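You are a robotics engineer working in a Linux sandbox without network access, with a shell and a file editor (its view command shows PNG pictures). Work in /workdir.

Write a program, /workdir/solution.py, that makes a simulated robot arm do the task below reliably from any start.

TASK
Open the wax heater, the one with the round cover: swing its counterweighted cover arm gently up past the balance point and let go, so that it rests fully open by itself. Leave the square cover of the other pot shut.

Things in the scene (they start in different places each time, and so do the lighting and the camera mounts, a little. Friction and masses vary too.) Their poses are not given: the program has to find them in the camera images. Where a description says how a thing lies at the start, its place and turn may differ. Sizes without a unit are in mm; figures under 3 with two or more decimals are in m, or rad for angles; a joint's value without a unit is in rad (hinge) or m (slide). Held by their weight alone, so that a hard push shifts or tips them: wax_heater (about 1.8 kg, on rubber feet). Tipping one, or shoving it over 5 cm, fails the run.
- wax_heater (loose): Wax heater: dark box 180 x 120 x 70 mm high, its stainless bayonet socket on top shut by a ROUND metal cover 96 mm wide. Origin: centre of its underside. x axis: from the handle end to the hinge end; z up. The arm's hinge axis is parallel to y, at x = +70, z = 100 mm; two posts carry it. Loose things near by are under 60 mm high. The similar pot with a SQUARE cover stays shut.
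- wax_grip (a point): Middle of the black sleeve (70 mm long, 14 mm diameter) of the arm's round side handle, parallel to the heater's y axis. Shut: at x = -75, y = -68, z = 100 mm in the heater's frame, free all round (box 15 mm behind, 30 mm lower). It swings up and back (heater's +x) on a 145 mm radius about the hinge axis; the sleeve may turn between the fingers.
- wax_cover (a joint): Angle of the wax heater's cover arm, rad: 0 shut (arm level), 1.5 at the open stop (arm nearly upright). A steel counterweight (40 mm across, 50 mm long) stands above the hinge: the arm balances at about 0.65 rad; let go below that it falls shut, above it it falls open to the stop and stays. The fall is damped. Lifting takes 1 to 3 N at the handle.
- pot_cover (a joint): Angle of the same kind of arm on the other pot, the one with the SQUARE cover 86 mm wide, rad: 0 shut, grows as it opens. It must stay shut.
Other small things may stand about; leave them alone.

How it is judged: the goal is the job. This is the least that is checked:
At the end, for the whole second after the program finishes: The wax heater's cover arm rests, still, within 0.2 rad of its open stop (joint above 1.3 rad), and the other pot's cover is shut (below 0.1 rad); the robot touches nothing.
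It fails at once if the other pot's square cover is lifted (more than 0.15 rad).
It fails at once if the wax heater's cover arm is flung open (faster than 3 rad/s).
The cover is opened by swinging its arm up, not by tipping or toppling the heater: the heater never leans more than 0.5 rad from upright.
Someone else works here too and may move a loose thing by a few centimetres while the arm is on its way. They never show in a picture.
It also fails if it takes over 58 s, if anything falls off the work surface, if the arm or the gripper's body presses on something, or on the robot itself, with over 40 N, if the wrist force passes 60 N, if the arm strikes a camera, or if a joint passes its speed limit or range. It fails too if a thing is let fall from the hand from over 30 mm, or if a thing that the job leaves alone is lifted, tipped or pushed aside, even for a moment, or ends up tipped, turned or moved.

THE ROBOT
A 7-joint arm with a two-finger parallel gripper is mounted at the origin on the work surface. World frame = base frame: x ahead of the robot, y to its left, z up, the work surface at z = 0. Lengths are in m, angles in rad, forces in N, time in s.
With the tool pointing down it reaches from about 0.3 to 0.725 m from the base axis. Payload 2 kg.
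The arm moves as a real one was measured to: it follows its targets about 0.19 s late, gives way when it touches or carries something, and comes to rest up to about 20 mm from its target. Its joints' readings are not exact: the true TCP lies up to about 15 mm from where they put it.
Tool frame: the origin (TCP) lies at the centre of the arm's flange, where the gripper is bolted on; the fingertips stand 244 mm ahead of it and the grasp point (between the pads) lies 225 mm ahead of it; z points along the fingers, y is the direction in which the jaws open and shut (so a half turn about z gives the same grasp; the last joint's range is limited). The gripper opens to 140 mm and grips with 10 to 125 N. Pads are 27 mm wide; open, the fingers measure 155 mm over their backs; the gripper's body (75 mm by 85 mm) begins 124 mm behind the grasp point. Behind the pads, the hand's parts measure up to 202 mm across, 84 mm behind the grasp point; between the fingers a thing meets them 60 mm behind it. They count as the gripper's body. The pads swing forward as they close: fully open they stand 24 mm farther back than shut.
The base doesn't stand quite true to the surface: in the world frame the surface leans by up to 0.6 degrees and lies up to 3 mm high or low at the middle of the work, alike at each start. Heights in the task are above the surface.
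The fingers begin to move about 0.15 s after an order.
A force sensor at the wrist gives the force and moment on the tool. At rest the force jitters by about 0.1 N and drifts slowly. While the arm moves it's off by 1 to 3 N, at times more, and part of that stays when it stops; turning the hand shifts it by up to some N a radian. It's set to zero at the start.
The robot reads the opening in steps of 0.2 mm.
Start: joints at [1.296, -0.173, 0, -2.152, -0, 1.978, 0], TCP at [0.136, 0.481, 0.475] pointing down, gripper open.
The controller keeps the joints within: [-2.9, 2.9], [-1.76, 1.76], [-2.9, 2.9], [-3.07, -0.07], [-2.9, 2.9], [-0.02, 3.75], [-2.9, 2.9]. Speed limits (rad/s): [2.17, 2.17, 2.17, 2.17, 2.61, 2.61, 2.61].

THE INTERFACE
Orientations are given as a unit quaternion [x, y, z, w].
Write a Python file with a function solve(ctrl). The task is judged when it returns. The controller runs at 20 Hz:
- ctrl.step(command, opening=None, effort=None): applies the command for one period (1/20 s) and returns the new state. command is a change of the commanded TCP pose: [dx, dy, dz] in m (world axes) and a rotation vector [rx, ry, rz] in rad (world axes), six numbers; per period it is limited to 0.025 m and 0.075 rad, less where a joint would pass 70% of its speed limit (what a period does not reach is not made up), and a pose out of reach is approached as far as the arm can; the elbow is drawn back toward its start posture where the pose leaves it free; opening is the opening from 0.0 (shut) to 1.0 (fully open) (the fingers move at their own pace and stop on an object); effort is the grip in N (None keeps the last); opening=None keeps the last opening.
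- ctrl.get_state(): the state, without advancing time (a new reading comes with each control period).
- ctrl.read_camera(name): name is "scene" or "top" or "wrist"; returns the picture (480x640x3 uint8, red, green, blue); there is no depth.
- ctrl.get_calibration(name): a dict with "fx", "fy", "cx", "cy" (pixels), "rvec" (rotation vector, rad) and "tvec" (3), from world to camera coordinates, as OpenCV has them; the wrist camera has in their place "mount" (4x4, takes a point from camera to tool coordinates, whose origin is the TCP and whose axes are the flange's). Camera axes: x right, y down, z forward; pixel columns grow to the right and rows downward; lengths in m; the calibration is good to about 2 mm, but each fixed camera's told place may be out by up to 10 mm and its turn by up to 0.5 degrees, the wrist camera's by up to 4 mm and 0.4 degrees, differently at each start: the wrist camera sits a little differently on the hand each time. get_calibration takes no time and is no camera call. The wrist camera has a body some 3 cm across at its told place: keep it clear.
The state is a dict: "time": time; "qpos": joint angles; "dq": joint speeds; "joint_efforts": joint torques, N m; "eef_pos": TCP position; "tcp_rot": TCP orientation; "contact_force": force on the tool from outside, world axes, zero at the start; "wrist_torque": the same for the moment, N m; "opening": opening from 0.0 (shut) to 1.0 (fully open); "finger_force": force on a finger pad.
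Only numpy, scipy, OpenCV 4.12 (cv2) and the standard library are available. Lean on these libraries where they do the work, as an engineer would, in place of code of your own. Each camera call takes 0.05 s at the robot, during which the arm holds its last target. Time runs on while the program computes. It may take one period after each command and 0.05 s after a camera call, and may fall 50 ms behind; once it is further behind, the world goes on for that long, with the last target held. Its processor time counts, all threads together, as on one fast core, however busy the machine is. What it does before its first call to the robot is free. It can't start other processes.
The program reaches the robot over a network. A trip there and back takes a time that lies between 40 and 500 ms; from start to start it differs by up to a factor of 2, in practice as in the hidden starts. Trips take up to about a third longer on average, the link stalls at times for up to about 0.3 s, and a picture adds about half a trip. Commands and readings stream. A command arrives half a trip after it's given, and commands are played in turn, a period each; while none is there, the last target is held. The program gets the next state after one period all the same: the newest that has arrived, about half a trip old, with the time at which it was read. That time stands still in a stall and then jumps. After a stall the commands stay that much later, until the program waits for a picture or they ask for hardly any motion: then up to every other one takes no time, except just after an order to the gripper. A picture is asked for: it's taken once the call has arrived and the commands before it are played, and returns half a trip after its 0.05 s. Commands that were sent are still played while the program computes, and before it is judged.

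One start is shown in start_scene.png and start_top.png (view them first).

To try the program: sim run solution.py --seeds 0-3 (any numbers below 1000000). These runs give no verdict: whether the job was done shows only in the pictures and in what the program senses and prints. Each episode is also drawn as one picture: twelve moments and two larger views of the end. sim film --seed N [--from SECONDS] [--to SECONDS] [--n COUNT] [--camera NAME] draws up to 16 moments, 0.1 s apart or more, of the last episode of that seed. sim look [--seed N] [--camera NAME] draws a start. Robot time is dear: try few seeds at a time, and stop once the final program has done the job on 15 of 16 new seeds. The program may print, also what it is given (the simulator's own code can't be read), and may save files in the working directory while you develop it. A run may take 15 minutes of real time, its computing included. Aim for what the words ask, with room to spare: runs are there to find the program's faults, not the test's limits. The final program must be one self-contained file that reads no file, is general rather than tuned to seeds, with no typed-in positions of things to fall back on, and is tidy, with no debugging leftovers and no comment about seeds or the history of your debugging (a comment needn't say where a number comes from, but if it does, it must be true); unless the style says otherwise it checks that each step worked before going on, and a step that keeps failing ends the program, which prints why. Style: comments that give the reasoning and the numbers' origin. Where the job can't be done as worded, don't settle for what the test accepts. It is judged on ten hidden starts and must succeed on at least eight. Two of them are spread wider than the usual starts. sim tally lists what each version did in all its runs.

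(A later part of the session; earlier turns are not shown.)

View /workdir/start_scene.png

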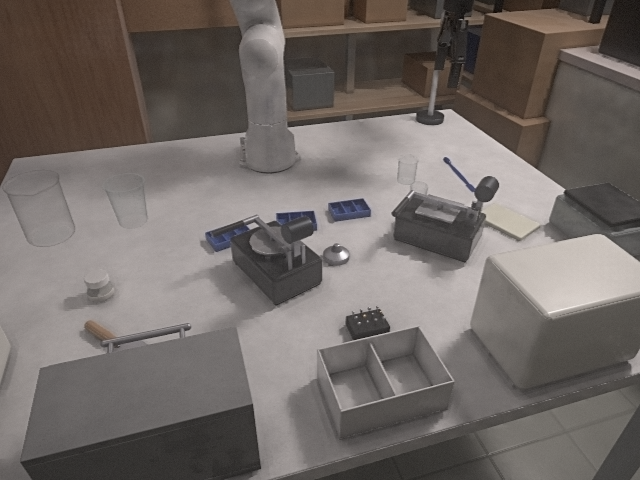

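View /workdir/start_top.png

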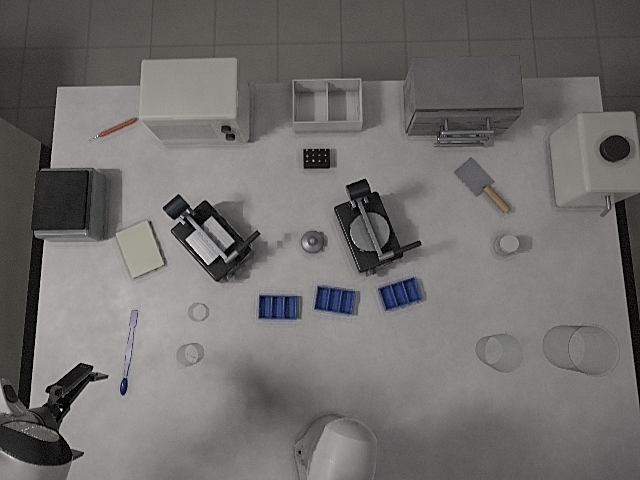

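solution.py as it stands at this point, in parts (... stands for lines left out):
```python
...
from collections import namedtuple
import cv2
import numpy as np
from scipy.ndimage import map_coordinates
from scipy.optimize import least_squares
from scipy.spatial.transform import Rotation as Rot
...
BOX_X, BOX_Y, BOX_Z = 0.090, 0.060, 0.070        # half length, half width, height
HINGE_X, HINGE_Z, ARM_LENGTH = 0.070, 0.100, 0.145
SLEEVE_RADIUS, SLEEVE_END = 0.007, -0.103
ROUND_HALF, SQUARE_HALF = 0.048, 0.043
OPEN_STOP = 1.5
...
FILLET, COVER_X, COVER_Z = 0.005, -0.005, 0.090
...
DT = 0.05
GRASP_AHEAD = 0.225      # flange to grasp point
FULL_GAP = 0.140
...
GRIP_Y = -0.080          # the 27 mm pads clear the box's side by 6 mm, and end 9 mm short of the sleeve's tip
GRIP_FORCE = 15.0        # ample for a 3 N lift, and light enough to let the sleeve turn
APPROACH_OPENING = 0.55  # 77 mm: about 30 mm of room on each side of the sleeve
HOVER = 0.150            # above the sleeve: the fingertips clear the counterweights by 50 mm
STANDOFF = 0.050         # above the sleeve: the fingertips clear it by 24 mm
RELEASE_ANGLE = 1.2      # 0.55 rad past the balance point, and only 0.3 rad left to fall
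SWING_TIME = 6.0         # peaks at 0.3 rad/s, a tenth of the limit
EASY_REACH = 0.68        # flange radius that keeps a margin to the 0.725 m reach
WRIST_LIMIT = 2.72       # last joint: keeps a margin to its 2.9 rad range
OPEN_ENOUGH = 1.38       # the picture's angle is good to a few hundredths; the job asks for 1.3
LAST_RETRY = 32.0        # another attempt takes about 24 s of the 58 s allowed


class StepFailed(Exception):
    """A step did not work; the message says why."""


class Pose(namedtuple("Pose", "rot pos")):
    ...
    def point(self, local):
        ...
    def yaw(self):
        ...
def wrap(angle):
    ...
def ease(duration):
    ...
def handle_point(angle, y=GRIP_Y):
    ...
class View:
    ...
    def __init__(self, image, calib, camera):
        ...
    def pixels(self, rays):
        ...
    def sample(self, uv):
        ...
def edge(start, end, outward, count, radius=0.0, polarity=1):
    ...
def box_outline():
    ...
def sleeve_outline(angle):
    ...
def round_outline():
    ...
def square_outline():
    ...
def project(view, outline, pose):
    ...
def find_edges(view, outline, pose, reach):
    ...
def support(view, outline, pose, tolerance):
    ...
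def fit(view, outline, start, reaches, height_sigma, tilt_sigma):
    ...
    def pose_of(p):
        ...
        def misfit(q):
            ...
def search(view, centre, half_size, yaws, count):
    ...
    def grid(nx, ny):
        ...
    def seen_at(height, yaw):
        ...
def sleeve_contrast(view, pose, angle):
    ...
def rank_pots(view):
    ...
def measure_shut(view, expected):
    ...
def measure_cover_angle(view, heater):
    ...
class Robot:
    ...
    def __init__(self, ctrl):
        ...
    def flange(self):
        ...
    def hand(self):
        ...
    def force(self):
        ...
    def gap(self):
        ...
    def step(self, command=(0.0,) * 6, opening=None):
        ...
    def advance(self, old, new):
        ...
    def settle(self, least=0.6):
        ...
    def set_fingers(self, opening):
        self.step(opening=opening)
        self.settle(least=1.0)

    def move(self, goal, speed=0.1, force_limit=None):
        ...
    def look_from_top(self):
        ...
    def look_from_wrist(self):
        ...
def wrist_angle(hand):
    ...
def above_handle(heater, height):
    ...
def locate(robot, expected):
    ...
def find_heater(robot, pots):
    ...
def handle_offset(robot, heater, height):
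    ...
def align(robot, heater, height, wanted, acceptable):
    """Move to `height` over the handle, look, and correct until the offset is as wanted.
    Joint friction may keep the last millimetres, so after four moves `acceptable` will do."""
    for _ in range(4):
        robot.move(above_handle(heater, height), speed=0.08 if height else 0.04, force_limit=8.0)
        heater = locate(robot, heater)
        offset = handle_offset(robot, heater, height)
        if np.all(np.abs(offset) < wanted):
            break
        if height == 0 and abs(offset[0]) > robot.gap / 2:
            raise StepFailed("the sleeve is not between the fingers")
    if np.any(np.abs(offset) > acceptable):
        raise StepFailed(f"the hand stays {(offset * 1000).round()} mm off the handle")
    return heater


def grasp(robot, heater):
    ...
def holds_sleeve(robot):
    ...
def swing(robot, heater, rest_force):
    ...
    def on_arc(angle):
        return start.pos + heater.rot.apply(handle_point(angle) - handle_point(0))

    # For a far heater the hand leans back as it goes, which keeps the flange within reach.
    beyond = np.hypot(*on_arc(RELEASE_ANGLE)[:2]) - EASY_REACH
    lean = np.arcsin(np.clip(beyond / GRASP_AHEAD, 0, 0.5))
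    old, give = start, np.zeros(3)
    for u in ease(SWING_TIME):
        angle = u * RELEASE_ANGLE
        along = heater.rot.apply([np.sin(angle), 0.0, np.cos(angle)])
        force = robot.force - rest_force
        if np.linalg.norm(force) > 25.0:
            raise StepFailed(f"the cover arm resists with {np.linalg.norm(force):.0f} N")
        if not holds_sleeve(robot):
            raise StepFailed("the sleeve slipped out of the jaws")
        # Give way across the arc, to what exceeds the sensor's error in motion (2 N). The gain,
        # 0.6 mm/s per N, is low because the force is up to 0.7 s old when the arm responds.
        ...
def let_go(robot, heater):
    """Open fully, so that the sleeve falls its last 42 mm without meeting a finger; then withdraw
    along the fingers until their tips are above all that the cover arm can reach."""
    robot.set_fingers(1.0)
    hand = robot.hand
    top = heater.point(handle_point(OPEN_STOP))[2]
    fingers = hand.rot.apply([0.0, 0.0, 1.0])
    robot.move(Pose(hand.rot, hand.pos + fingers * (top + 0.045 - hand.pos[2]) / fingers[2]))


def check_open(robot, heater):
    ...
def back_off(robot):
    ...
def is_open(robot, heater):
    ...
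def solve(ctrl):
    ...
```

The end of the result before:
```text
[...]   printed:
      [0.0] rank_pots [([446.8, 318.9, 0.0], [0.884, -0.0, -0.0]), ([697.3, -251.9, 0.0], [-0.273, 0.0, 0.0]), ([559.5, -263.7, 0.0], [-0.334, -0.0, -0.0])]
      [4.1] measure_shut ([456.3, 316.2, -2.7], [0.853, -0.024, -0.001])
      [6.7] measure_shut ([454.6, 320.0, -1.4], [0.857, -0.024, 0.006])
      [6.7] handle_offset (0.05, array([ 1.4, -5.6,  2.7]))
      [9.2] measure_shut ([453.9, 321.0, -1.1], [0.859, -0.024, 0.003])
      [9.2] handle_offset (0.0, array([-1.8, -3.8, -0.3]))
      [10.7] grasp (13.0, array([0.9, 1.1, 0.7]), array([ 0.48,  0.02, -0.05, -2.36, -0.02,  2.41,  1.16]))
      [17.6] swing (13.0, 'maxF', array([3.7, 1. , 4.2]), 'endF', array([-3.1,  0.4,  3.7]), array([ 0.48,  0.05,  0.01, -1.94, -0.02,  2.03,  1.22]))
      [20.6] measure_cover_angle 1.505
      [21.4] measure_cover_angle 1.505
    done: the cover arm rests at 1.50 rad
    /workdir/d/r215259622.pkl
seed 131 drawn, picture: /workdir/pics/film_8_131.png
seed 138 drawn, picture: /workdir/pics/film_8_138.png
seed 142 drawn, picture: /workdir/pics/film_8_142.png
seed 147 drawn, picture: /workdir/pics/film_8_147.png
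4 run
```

```bash
cd /workdir; (cat solution.py; echo "WRIST_LIMIT=2.3"; cat harness.txt) > f1.py
(cat solution.py; cat <<'E'
_a=align;_n=[0]
def align(robot,heater,height,w,a):
    h=_a(robot,heater,height,w,a)
    if height==0 and not _n[0]:
        _n[0]=1;p=robot.hand;robot.move(Pose(p.rot,p.pos+[0,0,.04]))
    return h
E
cat harness.txt) > f2.py
(cat solution.py; cat <<'E'
RELEASE_ANGLE=0.85
E
cat harness.txt) > f3.py
sim run f1.py --seeds 131; sim run f2.py --seeds 2; sim run f3.py --seeds 3
```

```text
seed 131: ran (24.68 s, 0.38 s of it while the program computed)
  peaks (forces smoothed over 0.04 s; joint_speed as a share of its limit): {'wrist_N': 3.45, 'joint_speed': 0.33}
  printed:
      [0.0] rank_pots [([605.6, 254.1, 0.0], [-0.585, -0.0, 0.0]), ([569.6, -83.2, -0.0], [0.109, -0.0, 0.0])]
      [5.5] measure_shut ([628.6, 253.1, 1.2], [-0.603, -0.035, -0.014])
      [8.2] measure_shut ([627.2, 255.2, 1.7], [-0.6, -0.035, -0.014])
      [8.2] handle_offset (0.05, array([ 0.7, -0.6,  2.6]))
      [10.8] measure_shut ([626.6, 256.7, 2.0], [-0.598, -0.036, -0.009])
      [10.8] handle_offset (0.0, array([ 1.5, -0.6,  1. ]))
      [12.3] grasp (19.6, array([-1.1, -0.4,  2. ]), array([ 0.48,  0.16, -0.05, -2.17, -0.02,  2.36,  2.33]))
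      [19.1] swing (18.0, 'maxF', array([3.5, 2.4, 3. ]), 'endF', array([-1.6, -0.5,  2.2]), array([ 0.36,  0.12, -0.04, -1.85, -0.02,  2.03,  2.25]))
      [22.0] measure_cover_angle 1.485
      [22.8] measure_cover_angle 1.485
    done: the cover arm rests at 1.49 rad
    /workdir/d/r215307691.pkl
seed 131 drawn, picture: /workdir/pics/film_9_131.png
1 run
seed 2: ran (34.94 s, 0.49 s of it while the program computed)
  peaks (forces smoothed over 0.04 s; joint_speed as a share of its limit): {'wrist_N': 9.34, 'joint_speed': 0.32}
  printed:
      [0.0] rank_pots [([468.9, 278.2, 0.0], [0.064, -0.0, -0.0]), ([537.6, -77.6, 0.0], [-0.18, -0.0, -0.0])]
      [4.7] measure_shut ([477.5, 267.4, -1.5], [0.039, -0.043, -0.008])
      [7.1] measure_shut ([476.1, 270.8, -0.6], [0.043, -0.047, 0.001])
      [7.1] handle_offset (0.05, array([-8.5, -4. ,  4.7]))
      [9.5] measure_shut ([474.5, 272.5, -0.1], [0.045, -0.044, 0.003])
      [9.5] handle_offset (0.0, array([ 1.3, -1.5, -0. ]))
    step failed at 12.2 s: the jaws closed to 0 mm, not on the 14 mm sleeve
      [15.5] measure_cover_angle 0.08999999999999998
      [16.9] measure_shut ([478.9, 268.1, -1.3], [0.055, -0.041, -0.003])
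      [19.4] measure_shut ([476.7, 271.1, -0.4], [0.059, -0.043, 0.001])
      [19.4] handle_offset (0.05, array([1. , 0.5, 0.6]))
      [21.7] measure_shut ([475.7, 272.0, -0.1], [0.061, -0.044, 0.002])
      [21.7] handle_offset (0.0, array([ 0.8, -0.1,  0.7]))
      [23.1] grasp (13.2, array([-2.1, -1. ,  3.9]), array([ 0.46, -0.18, -0.01, -2.59, -0.03,  2.46,  1.97]))
      [29.7] swing (13.0, 'maxF', array([5. , 1.3, 4.2]), 'endF', array([-2.8, -0.3,  3.5]), array([ 0.41, -0.16, -0.02, -2.19, -0.02,  2.09,  1.91]))
      [32.5] measure_cover_angle 1.485
      [33.2] measure_cover_angle 1.495
    done: the cover arm rests at 1.50 rad
    /workdir/d/r215354234.pkl
seed 2 drawn, picture: /workdir/pics/film_10_2.png
1 run
seed 3: ran (24.39 s, 0.59 s of it while the program computed)
  peaks (forces smoothed over 0.04 s; joint_speed as a share of its limit): {'wrist_N': 5.33, 'joint_speed': 0.23}
  printed:
      [0.0] rank_pots [([528.7, -220.1, 0.0], [0.277, -0.0, -0.0]), ([462.3, 127.5, 0.0], [0.022, -0.0, 0.0])]
      [5.5] measure_shut ([531.7, -227.9, 1.2], [0.255, -0.019, -0.019])
      [8.1] measure_shut ([532.6, -226.0, 2.1], [0.258, -0.022, -0.02])
      [8.1] handle_offset (0.05, array([-2.9, -0.3,  2.1]))
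      [10.6] measure_shut ([532.9, -224.2, 2.4], [0.26, -0.022, -0.012])
      [10.6] handle_offset (0.0, array([-0.9, -0.8,  2.2]))
      [12.0] grasp (13.0, array([-2.1,  1.3,  4.1]), array([-0.51,  0.18, -0.08, -2.13,  0.02,  2.34,  0.71]))
    step failed at 18.8 s: the swing ended at 0.79 rad with the jaws at 13 mm
      [21.4] measure_cover_angle 1.52
      [21.4] measure_cover_angle 1.52
      [22.6] measure_cover_angle 1.52
    done: the cover arm rests at 1.52 rad
    /workdir/d/r215386568.pkl
seed 3 drawn, picture: /workdir/pics/film_11_3.png
1 run
```

```bash
cd /workdir; python3 -c "
import pickle,numpy as np
from scipy.spatial.transform import Rotation as R
log,p=pickle.load(open('d/r215354234.pkl','rb'))
for a,s in log[::3]:
    if 8.5<s['time']<17:print(round(s['time'],2),((s['eef_pos']+R.from_quat(s['tcp_rot']).apply([0,0,.225]))*1e3).round(),s['contact_force'].round(1),round(s['opening']*140),round(s['finger_force'],1))
"; sim film --seed 2 --from 9.5 --to 14 --n 16 --camera wrist
```

```text
8.57 [395. 185. 124.] [-1.2 -0.1 -0.2] 77 0.0
8.72 [396. 186. 115.] [-1.1  0.1 -0.5] 77 0.0
8.86 [398. 187. 108.] [-1.2  0.1  0.2] 77 0.0
9.02 [399. 187. 101.] [-1.5  0.1  0.1] 77 0.0
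9.17 [400. 187.  97.] [-1.2 -0.2 -0.2] 77 0.0
9.31 [400. 187.  96.] [-1.1  0.  -0.2] 77 0.0
9.47 [400. 187.  96.] [-1.3  0.1 -0. ] 77 0.0
9.96 [400. 187.  96.] [-1.4 -0.  -0. ] 77 0.0
10.11 [400. 187.  96.] [-1.4  0.  -0.1] 77 0.0
10.27 [401. 188.  97.] [-1.4 -0.4 -0.9] 77 0.0
10.42 [404. 189. 105.] [-1.5  0.1 -0.7] 77 0.0
10.57 [406. 191. 121.] [-1.   0.3  0.2] 77 0.0
10.72 [407. 191. 129.] [-0.8  0.7  0.4] 77 0.0
10.87 [406. 191. 130.] [-1.1  0.1 -0.2] 77 0.0
11.02 [406. 190. 130.] [-1.1 -0.  -0.2] 77 0.0
11.16 [406. 190. 130.] [-1.   0.1 -0.1] 77 0.0
11.31 [406. 190. 130.] [-0.9 -0.   0.1] 77 0.0
11.47 [406. 190. 130.] [-1.  -0.  -0.4] 51 0.0
11.61 [404. 189. 130.] [-9.8  1.4  9.1] 15 6.6
11.75 [401. 189. 132.] [-1.   0.4  0.6] 0 0.0
11.92 [401. 188. 132.] [-1.1  0.1  0.1] 0 0.0
12.07 [401. 188. 132.] [-0.9 -0.  -0.1] 0 0.0
12.22 [401. 188. 132.] [-0.7  0.1  0.3] 0 0.0
12.37 [401. 188. 132.] [-0.9  0.2  0.1] 0 0.0
12.52 [401. 188. 132.] [-0.9  0.1  0.1] 1 0.0
12.67 [401. 188. 132.] [-1.1 -0.  -0. ] 37 0.0
12.81 [402. 188. 132.] [-1.   0.   0.2] 72 0.0
12.97 [402. 188. 132.] [-0.9 -0.   0.2] 77 0.0
13.12 [402. 187. 132.] [-1.   0.1  0. ] 77 0.0
13.26 [402. 187. 132.] [-1.   0.1  0.2] 77 0.0
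13.42 [402. 187. 132.] [-1.2 -0.1  0.1] 77 0.0
13.57 [402. 187. 132.] [-1.3  0.2  0.1] 77 0.0
13.71 [402. 188. 132.] [-1.5 -0.2 -0.5] 77 0.0
13.87 [405. 189. 138.] [-1.1  0.1 -1.3] 77 0.0
14.02 [406. 189. 152.] [-1.5 -0.4 -1. ] 77 0.0
14.17 [407. 189. 171.] [-0.   0.1  0.1] 77 0.0
14.3 [407. 189. 191.] [-0.7  1.  -0.1] 77 0.0
14.47 [408. 189. 217.] [-1.3  0.1 -0.2] 77 0.0
14.62 [408. 188. 239.] [-1.3  0.6  0.2] 77 0.0
14.76 [408. 188. 257.] [-1.5  0.5  0.2] 77 0.0
14.92 [408. 188. 274.] [-1.8  0.3  0.2] 77 0.0
15.07 [409. 188. 284.] [-1.5  0.6  0.7] 77 0.0
15.22 [409. 188. 287.] [-1.4  0.3  0.1] 77 0.0
15.37 [408. 188. 287.] [-1.3  0.5  0. ] 77 0.0
15.82 [408. 188. 287.] [-1.2  0.5  0.1] 77 0.0
15.99 [408. 188. 287.] [-1.4  0.4  0.1] 77 0.0
16.14 [408. 188. 287.] [-1.3  0.5  0.1] 77 0.0
16.29 [405. 187. 283.] [-0.4  0.5  1.2] 77 0.0
16.44 [395. 183. 267.] [-1.2  0.5 -0.4] 77 0.0
16.59 [390. 181. 254.] [-1.3  0.2 -0.6] 77 0.0
16.74 [389. 180. 252.] [-1.1 -0.   0.3] 77 0.0
16.79 [389. 180. 252.] [-1.1 -0.  -0. ] 77 0.0
picture: /workdir/pics/part_2_2.png
```

```bash
cd /workdir; python3 - <<'E'
s=open('solution.py').read()
s=s.replace('''        self.step(opening=opening)
        self.settle(least=1.0)
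''','''        """Move the fingers over one second: at their own pace they would knock the handle."""
        start = self.state["opening"]
        for u in ease(1.0):
            self.step(opening=float(np.clip(start + u * (opening - start), 0, 1)))
        self.settle(least=0.8)
''')
s=s.replace('''Open fully, so that the sleeve falls its last 42 mm without meeting a finger; then withdraw
    along the fingers until their tips are above all that the cover arm can reach.''','''Open fully, which leaves the sleeve room for its last 42 mm to the stop; then withdraw
    along the fingers until their tips are above all that the cover arm can reach.''')
s=s.replace("to what exceeds the sensor's error in motion (2 N). The gain,\n        # 0.6 mm/s per N, is low because the force is up to 0.7 s old when the arm responds.","to what exceeds the sensor's usual error in motion (2 N). The\n        # gain, 0.6 mm/s per N, is low because the force is some 0.7 s old when the arm responds.").replace("is some 0.7 s old","may be 0.7 s old")
s=s.replace("LAST_RETRY = 32.0        # another attempt takes about 24 s","LAST_RETRY = 31.0        # another attempt takes about 24 s")
s=s.replace('''    """Move to `height` over the handle, look, and correct until the offset is as wanted.
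    Joint friction may keep the last millimetres, so after four moves `acceptable` will do."""''','''    """Move to `height` over the handle, look, and correct until the offset is as wanted.
    Joint friction may keep the last millimetres, so after four moves `acceptable` will do.
    The force limit is about half of what would slide the heater's 1.8 kg on rubber."""''')
open('solution.py','w').write(s)
E
sed -n '200,480p' solution.py; sim run solution.py --seeds 500-503
```

```text
    flat = view.sample(view.pixels(np.dstack([plane, np.full(plane.shape[:2], BOX_Z)]) - view.pos))
    # Most of the area is table. Clipping keeps shadows and highlights from dominating.
    flat = np.clip(flat / np.percentile(flat, 65), 0.3, 0.75).astype(np.float32)

    def seen_at(height, yaw):
        """Heater x, y that each template cell shows of a part at this height (parallax)."""
        eye = view.pos[:2] - centre
        xy = eye + (grid(half, half) - eye) * (view.pos[2] - height) / (view.pos[2] - BOX_Z)
        c, s = np.cos(yaw), np.sin(yaw)
        return c * xy[..., 0] + s * xy[..., 1], c * xy[..., 1] - s * xy[..., 0]

    scores = []
    for yaw in yaws:
        x, y = seen_at(BOX_Z, yaw)
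        dark = (abs(x) < BOX_X) & (abs(y) < BOX_Y)
        bright = ~dark & (abs(x) < BOX_X + 0.02) & (abs(y) < BOX_Y + 0.02) & ((x < 0) | (abs(y) > 0.04))
        x, y = seen_at(COVER_Z, yaw)
        dark &= (abs(x - COVER_X) > ROUND_HALF) | (abs(y) > ROUND_HALF)
        bright |= np.hypot(x - COVER_X, y) < SQUARE_HALF
        x, y = seen_at(HINGE_Z, yaw)
        sleeve = (abs(x - handle_point(0)[0]) < SLEEVE_RADIUS) & (y > SLEEVE_END) & (y < -0.04)
        dark, bright = dark | sleeve, bright & ~sleeve
        template = (bright / bright.sum() - dark / dark.sum()).astype(np.float32)
        scores.append(cv2.matchTemplate(flat, template, cv2.TM_CCORR))
    scores = np.array(scores)
    places, best, poses = plane[half:-half, half:-half], scores.max(0), []
    for _ in range(count):
        i, j = np.unravel_index(best.argmax(), best.shape)
        poses.append(Pose(Rot.from_euler("z", yaws[scores[:, i, j].argmax()]), np.r_[places[i, j], 0]))
        best[np.linalg.norm(places - places[i, j], axis=-1) < 2 * BOX_Y] = -np.inf
    return poses


def sleeve_contrast(view, pose, angle):
    """Grey levels by which the sleeve, if the cover were at this angle, is darker than both its
    sides. Only its darker half counts, as a highlight may run along it."""
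    axis = np.linspace(handle_point(angle, -0.070), handle_point(angle, SLEEVE_END + 0.005), 10)
    shifts = np.outer([-1.7, -0.6, -0.2, 0.2, 0.6, 1.7], [SLEEVE_RADIUS, 0, 0])
    before, *inside, after = (view.sample(view.pixels(pose.point(axis + s) - view.pos)).mean() for s in shifts)
    return min(before, after) - np.mean(sorted(inside)[:2])


def rank_pots(view):
    """Poses of the pots in the top picture, the most clearly round cover first."""
    body = np.vstack([box_outline(), sleeve_outline(0)])
    pots = []
    # The search covers all of the table ahead of the robot that the arm can work on.
    for rough in search(view, np.array([0.55, 0.0]), (0.28, 0.48), np.radians(np.arange(0, 360, 6)), 4):
        matches = []
        for cover in (round_outline(), square_outline()):
            # Blur makes the dark box look a pixel smaller all round; a loose height absorbs that.
            fits = [fit(view, np.vstack([body, cover]), Pose(Rot.from_euler("z", rough.yaw + turn), rough.pos),
                        (6, 4, 2), 0.02, 0.002) for turn in (0, np.pi)]
            # The box alone looks the same from both ends, so the sleeve decides between them.
            # A near tie goes to the handle facing the robot.
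            pose = max(fits, key=lambda p: sleeve_contrast(view, p, 0) + 8 * np.cos(p.yaw))
            matches.append((support(view, cover, pose, 1.0), pose))
        best, pose = max(matches, key=lambda match: match[0])
        if best > 0.55:
            # Slide it along the line of sight until it stands on the table.
            ray = pose.point([0, 0, BOX_Z]) - view.pos
            pots.append((matches[0][0] - matches[1][0], Pose(pose.rot, pose.pos - ray * pose.pos[2] / ray[2])))
    return [pose for _, pose in sorted(pots, key=lambda pot: -pot[0])]


def measure_shut(view, expected):
    """Pose of the shut, round-covered heater in a wrist picture, or None if it is not there.
    The search allows for a shift of 8 cm and a turn of 30 degrees."""
    yaws = expected.yaw + np.radians(np.arange(-30, 31, 3))
    start = search(view, expected.pos[:2], (0.08, 0.08), yaws, 1)[0]
    body, cover = np.vstack([box_outline(), sleeve_outline(0)]), round_outline()
    pose = fit(view, np.vstack([body, cover]), start, (18, 12, 8, 5, 3, 2), 0.03, 0.03)
    on_body, on_round, on_square = (support(view, o, pose, 1.5) for o in (body, cover, square_outline()))
    return pose if on_body > 0.6 and on_round > max(0.6, on_square + 0.2) else None


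def measure_cover_angle(view, heater):
    """Cover angle from where the sleeve shows in a wrist picture, or None if it does not show."""
    pose = fit(view, box_outline(), heater, (10, 6, 3), 0.01, 0.02)
    angles = np.arange(0, OPEN_STOP + 0.15, 0.01)
    contrast = np.array([sleeve_contrast(view, pose, angle) for angle in angles])
    if contrast.max() < 15:
        return None
    # The peak is flat over part of the sleeve's width (0.1 rad): take its middle.
    peak = (contrast > 0.6 * contrast.max()) & (np.abs(angles - angles[contrast.argmax()]) < 0.1)
    return angles[peak].mean()


# ---------------------------------------------------------------- motion

class Robot:
    """Moves the hand. A hand pose is the tool's orientation and the grasp point's position."""

    def __init__(self, ctrl):
        self.ctrl = ctrl
        self.state = ctrl.get_state()

    @property
    def flange(self):
        return Pose(Rot.from_quat(self.state["tcp_rot"]), np.array(self.state["eef_pos"]))

    @property
    def hand(self):
        return Pose(self.flange.rot, self.flange.point([0, 0, GRASP_AHEAD]))

    @property
    def force(self):
        return np.array(self.state["contact_force"])

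    @property
    def gap(self):
        return self.state["opening"] * FULL_GAP

    def step(self, command=(0.0,) * 6, opening=None):
        self.state = self.ctrl.step(np.asarray(command), opening, None if opening is None else GRIP_FORCE)

    def advance(self, old, new):
        """Command, in one period, the change from one hand pose to another."""
        ahead = [0, 0, -GRASP_AHEAD]
        self.step(np.r_[new.point(ahead) - old.point(ahead), (new.rot * old.rot.inv()).as_rotvec()])

    def settle(self, least=0.6):
        """Wait out the link's and the arm's lag, then until hand and fingers have been still for
        0.2 s. This goes by the robot's clock, so a stalled link does not pass for rest."""
        began = still_since = self.state["time"]
        anchor = np.r_[self.hand.pos, self.gap]
        while self.state["time"] < began + 3.0:
            self.step()
            now, place = self.state["time"], np.r_[self.hand.pos, self.gap]
            if np.linalg.norm(place - anchor) > 0.0005:
                anchor, still_since = place, now
            if now - began >= least and now - still_since >= 0.2:
                return

    def set_fingers(self, opening):
        """Move the fingers over one second: at their own pace they would knock the handle."""
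        start = self.state["opening"]
        for u in ease(1.0):
            self.step(opening=float(np.clip(start + u * (opening - start), 0, 1)))
        self.settle(least=0.8)

    def move(self, goal, speed=0.1, force_limit=None):
        """Command the difference between the goal and the hand's reading, so that a repeated move
        works off what joint friction left of the last. The path curves round the base, and the
        hand turns the way that keeps the last joint inside its range."""
        start, rest_force = self.hand, self.force
        ends = np.array([[np.hypot(*p[:2]), np.arctan2(p[1], p[0]), p[2]] for p in (start.pos, goal.pos)])
        spin = ends[1, 1] - ends[0, 1] - (wrist_angle(goal) - wrist_angle(start))
        tilt = (goal.rot * (Rot.from_euler("z", spin) * start.rot).inv()).as_rotvec()
        # At a mean 0.8 rad/s the peak stays under the limit per period and 70% of joint speed.
        turn = max(abs(spin), abs(wrist_angle(goal) - wrist_angle(start)))
        old = start
        for u in ease(max(0.4, np.linalg.norm(goal.pos - start.pos) / speed, turn / 0.8)):
            radius, bearing, z = ends[0] + u * (ends[1] - ends[0])
            new = Pose(Rot.from_rotvec(u * tilt) * Rot.from_euler("z", u * spin) * start.rot,
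                       np.array([radius * np.cos(bearing), radius * np.sin(bearing), z]))
            self.advance(old, new)
            old = new
            if force_limit and np.linalg.norm(self.force - rest_force) > force_limit:
                raise StepFailed("the hand met something on its way to the handle")
        self.settle()

    def look_from_top(self):
        calib = self.ctrl.get_calibration("top")
        rot = Rot.from_rotvec(np.ravel(calib["rvec"])).inv()
        view = View(self.ctrl.read_camera("top"), calib, Pose(rot, -rot.apply(np.ravel(calib["tvec"]))))
        self.state = self.ctrl.get_state()
        return view

    def look_from_wrist(self):
        image, calib = self.ctrl.read_camera("wrist"), self.ctrl.get_calibration("wrist")
        self.state = self.ctrl.get_state()
        mount, flange = np.array(calib["mount"]), self.flange
        return View(image, calib, Pose(flange.rot * Rot.from_matrix(mount[:3, :3]), flange.point(mount[:3, 3])))


def wrist_angle(hand):
    """Last joint's angle with the tool pointing down: zero when tool x points away from the base."""
    return wrap(np.arctan2(hand.pos[1], hand.pos[0]) - hand.yaw - np.pi / 2) + np.pi / 2


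def above_handle(heater, height):
    """Hand pointing down over the shut handle, jaws across it, wrist camera over the box. Where the
    last joint cannot turn that far the jaws stay a little askew, which a round handle forgives."""
    pos = heater.point(handle_point(0) + [0, 0, height])
    rot = heater.rot * Rot.from_euler("xz", [np.pi, -np.pi / 2])
    excess = max(0.0, wrist_angle(Pose(rot, pos)) - WRIST_LIMIT)
    return Pose(Rot.from_euler("z", excess) * rot, pos)


# ---------------------------------------------------------------- the job

def locate(robot, expected):
    for _ in range(2):
        heater = measure_shut(robot.look_from_wrist(), expected)
        if heater is not None:
            return heater
    raise StepFailed("the wrist camera does not see a shut heater with a round cover")


def find_heater(robot, pots):
    """Hover over the candidates in turn until the wrist camera confirms the round cover."""
    for pot in pots:
        robot.move(above_handle(pot, HOVER), speed=0.22)
        try:
            return locate(robot, pot)
        except StepFailed as why:
            print(f"pot at {pot.pos[:2].round(2)}: {why}")
    raise StepFailed("found no heater with a round cover")


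def handle_offset(robot, heater, height):
    """Where the hand is, relative to where it should be, in the heater's axes."""
    return heater.rot.inv().apply(robot.hand.pos - above_handle(heater, height).pos)


def align(robot, heater, height, wanted, acceptable):
    """Move to `height` over the handle, look, and correct until the offset is as wanted.
    Joint friction may keep the last millimetres, so after four moves `acceptable` will do.
    The force limit is about half of what would slide the heater's 1.8 kg on rubber."""
    for _ in range(4):
        robot.move(above_handle(heater, height), speed=0.08 if height else 0.04, force_limit=8.0)
        heater = locate(robot, heater)
        offset = handle_offset(robot, heater, height)
        if np.all(np.abs(offset) < wanted):
            break
        if height == 0 and abs(offset[0]) > robot.gap / 2:
            raise StepFailed("the sleeve is not between the fingers")
    if np.any(np.abs(offset) > acceptable):
        raise StepFailed(f"the hand stays {(offset * 1000).round()} mm off the handle")
    return heater


def grasp(robot, heater):
    """Straddle the sleeve and pinch it. Returns the heater's pose and the force reading at rest."""
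    robot.step(opening=APPROACH_OPENING)
    heater = align(robot, heater, STANDOFF, (0.010, 0.010, 0.012), (0.018, 0.015, 0.018))
    # The tolerance is tightest across the jaws, where closing would shove the heater.
    heater = align(robot, heater, 0.0, (0.003, 0.006, 0.005), (0.007, 0.012, 0.009))
    rest_force = robot.force
    robot.set_fingers(0.0)
    if not holds_sleeve(robot):
        raise StepFailed(f"the jaws closed to {robot.gap * 1000:.0f} mm, not on the 14 mm sleeve")
    return heater, rest_force


def holds_sleeve(robot):
    return 0.008 < robot.gap < 0.028     # 14 mm, more with the jaws askew


def swing(robot, heater, rest_force):
    """Carry the sleeve round the hinge to the release angle."""
    start = robot.hand
    hinge_axis = heater.rot.apply([0.0, 1.0, 0.0])

    def on_arc(angle):
        return start.pos + heater.rot.apply(handle_point(angle) - handle_point(0))

    # For a far heater the hand leans back as it goes, which keeps the flange within reach.
    beyond = np.hypot(*on_arc(RELEASE_ANGLE)[:2]) - EASY_REACH
    lean = np.arcsin(np.clip(beyond / GRASP_AHEAD, 0, 0.5))
    old, give = start, np.zeros(3)
    for u in ease(SWING_TIME):
        angle = u * RELEASE_ANGLE
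        along = heater.rot.apply([np.sin(angle), 0.0, np.cos(angle)])
        force = robot.force - rest_force
        if np.linalg.norm(force) > 25.0:
            raise StepFailed(f"the cover arm resists with {np.linalg.norm(force):.0f} N")
        if not holds_sleeve(robot):
            raise StepFailed("the sleeve slipped out of the jaws")
        # Give way across the arc, to what exceeds the sensor's usual error in motion (2 N). The
        # gain, 0.6 mm/s per N, is low because the force may be 0.7 s old when the arm responds.
        across = force - along * (force @ along)
        size = np.linalg.norm(across)
        if size > 2.0:
            give = give + across * (1 - 2.0 / size) * 0.0006 * DT
        new = Pose(Rot.from_rotvec(-u * lean * hinge_axis) * start.rot, on_arc(angle) + give)
        robot.advance(old, new)
        old = new
    robot.settle()
    x, _, z = heater.rot.inv().apply(robot.hand.pos - start.pos) + handle_point(0)
seed 500: ran (24.94 s, 0.76 s of it while the program computed)
  peaks (forces smoothed over 0.04 s; joint_speed as a share of its limit): {'wrist_N': 5.72, 'joint_speed': 0.22}
  printed:
    done: the cover arm rests at 1.51 rad
seed 501: ran (25.74 s, 0.36 s of it while the program computed)
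  peaks (forces smoothed over 0.04 s; joint_speed as a share of its limit): {'wrist_N': 4.88, 'joint_speed': 0.29}
  printed:
    done: the cover arm rests at 1.50 rad
seed 502: ran (27.02 s, 0.33 s of it while the program computed)
  peaks (forces smoothed over 0.04 s; joint_speed as a share of its limit): {'wrist_N': 3.73, 'joint_speed': 0.24}
  printed:
    done: the cover arm rests at 1.50 rad
seed 503: ran (25.97 s, 0.73 s of it while the program computed)
  peaks (forces smoothed over 0.04 s; joint_speed as a share of its limit): {'wrist_N': 4.35, 'joint_speed': 0.21}
  printed:
    done: the cover arm rests at 1.53 rad
seed 500 drawn, picture: /workdir/pics/film_15_500.png
seed 501 drawn, picture: /workdir/pics/film_15_501.png
seed 502 drawn, picture: /workdir/pics/film_15_502.png
seed 503 drawn, picture: /workdir/pics/film_15_503.png
4 run
```

```bash
cd /workdir; sim run solution.py --seeds 504-509; sim run solution.py --seeds 510-515; sim tally; python3 -c "
import cv2,numpy as np,glob
T=[];W=[]
for s in range(500,516):
    im=cv2.imread(sorted(glob.glob(f'pics/film_*_{s}.png'))[-1]);a=np.hstack([cv2.resize(im[675:,:600],(300,225)),cv2.resize(im[675+50:675+275,750:1080],(330,225))]);T.append(a)
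T+=[T[0]*0]*2
cv2.imwrite('m.png',np.vstack([np.hstack(T[i:i+3]) for i in range(0,18,3)]))"
```

View /workdir/m.png

```text
seed 504: ran (25.78 s, 0.3 s of it while the program computed)
  peaks (forces smoothed over 0.04 s; joint_speed as a share of its limit): {'wrist_N': 4.0, 'joint_speed': 0.23}
  printed:
    done: the cover arm rests at 1.51 rad
seed 505: ran (37.05 s, 1.09 s of it while the program computed)
  peaks (forces smoothed over 0.04 s; joint_speed as a share of its limit): {'wrist_N': 6.83, 'joint_speed': 0.25}
  printed:
    step failed at 26.7 s: the cover arm rests at 1.30 rad
    pot at [ 0.66 -0.17]: the wrist camera does not see a shut heater with a round cover
    step failed at 32.2 s: found no heater with a round cover
    giving up: the heater is not confirmed open
seed 506: ran (26.34 s, 0.38 s of it while the program computed)
  peaks (forces smoothed over 0.04 s; joint_speed as a share of its limit): {'wrist_N': 4.15, 'joint_speed': 0.29}
  printed:
    done: the cover arm rests at 1.54 rad
seed 507: ran (25.96 s, 0.26 s of it while the program computed)
  peaks (forces smoothed over 0.04 s; joint_speed as a share of its limit): {'wrist_N': 5.28, 'joint_speed': 0.3}
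  printed:
    done: the cover arm rests at 1.50 rad
seed 508: ran (26.48 s, 0.47 s of it while the program computed)
  peaks (forces smoothed over 0.04 s; joint_speed as a share of its limit): {'wrist_N': 7.92, 'joint_speed': 0.24}
  printed:
    done: the cover arm rests at 1.50 rad
seed 509: ran (26.53 s, 0.73 s of it while the program computed)
  peaks (forces smoothed over 0.04 s; joint_speed as a share of its limit): {'wrist_N': 4.78, 'joint_speed': 0.24}
  printed:
    done: the cover arm rests at 1.50 rad
seed 504 drawn, picture: /workdir/pics/film_21_504.png
seed 505 drawn, picture: /workdir/pics/film_21_505.png
seed 506 drawn, picture: /workdir/pics/film_21_506.png
seed 507 drawn, picture: /workdir/pics/film_21_507.png
seed 508 drawn, picture: /workdir/pics/film_21_508.png
seed 509 drawn, picture: /workdir/pics/film_21_509.png
6 run
seed 510: ran (24.55 s, 0.31 s of it while the program computed)
  peaks (forces smoothed over 0.04 s; joint_speed as a share of its limit): {'wrist_N': 9.95, 'joint_speed': 0.29}
  printed:
    done: the cover arm rests at 1.46 rad
seed 511: ran (25.9 s, 0.68 s of it while the program computed)
  peaks (forces smoothed over 0.04 s; joint_speed as a share of its limit): {'wrist_N': 4.66, 'joint_speed': 0.23}
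  printed:
    done: the cover arm rests at 1.51 rad
seed 512: ran (25.73 s, 0.5 s of it while the program computed)
  peaks (forces smoothed over 0.04 s; joint_speed as a share of its limit): {'wrist_N': 7.29, 'joint_speed': 0.3}
  printed:
    done: the cover arm rests at 1.54 rad
seed 513: ran (25.48 s, 0.54 s of it while the program computed)
  peaks (forces smoothed over 0.04 s; joint_speed as a share of its limit): {'wrist_N': 4.96, 'joint_speed': 0.25}
  printed:
    done: the cover arm rests at 1.50 rad
seed 514: ran (26.74 s, 0.62 s of it while the program computed)
  peaks (forces smoothed over 0.04 s; joint_speed as a share of its limit): {'wrist_N': 5.26, 'joint_speed': 0.32}
  printed:
    done: the cover arm rests at 1.47 rad
seed 515: ran (27.23 s, 0.43 s of it while the program computed)
  peaks (forces smoothed over 0.04 s; joint_speed as a share of its limit): {'wrist_N': 4.47, 'joint_speed': 0.22}
  printed:
    done: the cover arm rests at 1.50 rad
seed 510 drawn, picture: /workdir/pics/film_27_510.png
seed 511 drawn, picture: /workdir/pics/film_27_511.png
seed 512 drawn, picture: /workdir/pics/film_27_512.png
seed 513 drawn, picture: /workdir/pics/film_27_513.png
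seed 514 drawn, picture: /workdir/pics/film_27_514.png
seed 515 drawn, picture: /workdir/pics/film_27_515.png
6 run
version 1, probe.py: 1 runs, on seeds 0; peak wrist force 0 N, highest fall 0 mm, largest shift of a thing to be left alone 0 mm
version 2, probe.py: 1 runs, on seeds 0; peak wrist force 2 N, highest fall 0 mm, largest shift of a thing to be left alone 0 mm
version 3, dbg.py: 2 runs, on seeds 0-1; peak wrist force 5 N, highest fall 0 mm, largest shift of a thing to be left alone 0 mm
version 4, dbg.py: 4 runs, on seeds 131,138,142,147; peak wrist force 5 N, highest fall 0 mm, largest shift of a thing to be left alone 1 mm
version 5, f1.py: 1 runs, on seeds 131; peak wrist force 4 N, highest fall 0 mm, largest shift of a thing to be left alone 0 mm
version 6, f2.py: 1 runs, on seeds 2; peak wrist force 9 N, highest fall 0 mm, largest shift of a thing to be left alone 0 mm
version 7, f3.py: 1 runs, on seeds 3; peak wrist force 5 N, highest fall 0 mm, largest shift of a thing to be left alone 0 mm
version 8, solution.py as it stands: 16 runs, on seeds 500-515; peak wrist force 10 N, highest fall 0 mm, largest shift of a thing to be left alone 1 mm
```

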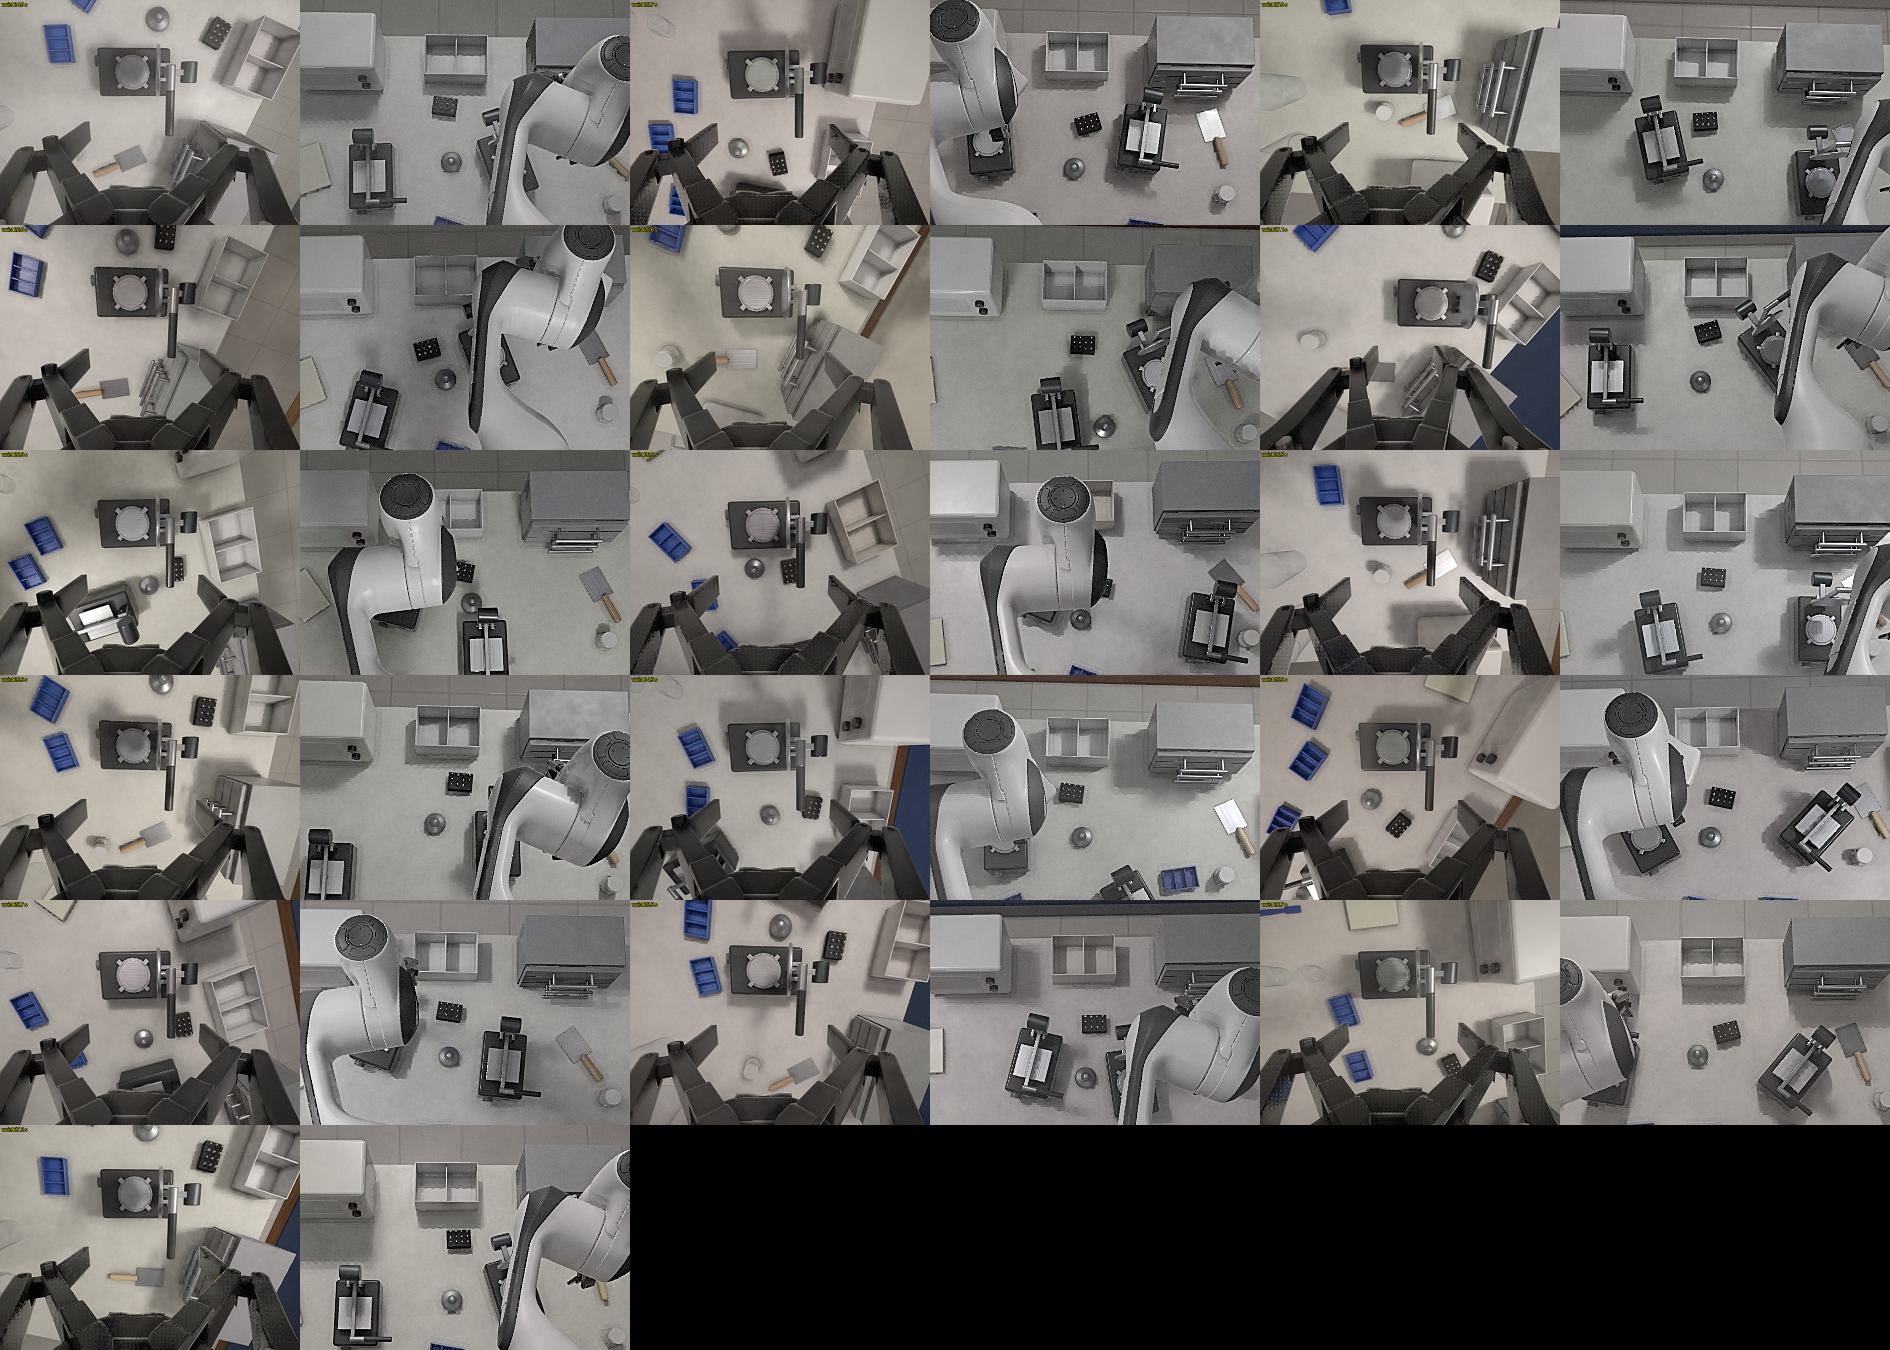

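```bash
cd /workdir; sim film --seed 505 --from 19 --to 28 --n 12 --camera wrist; ls -t pics | head -1; cp pics/$(ls -t pics | head -1) m.png
```

View /workdir/m.png

View /workdir/pics/film_21_505.png

```text
picture: /workdir/pics/part_3_505.png
part_3_505.png
```

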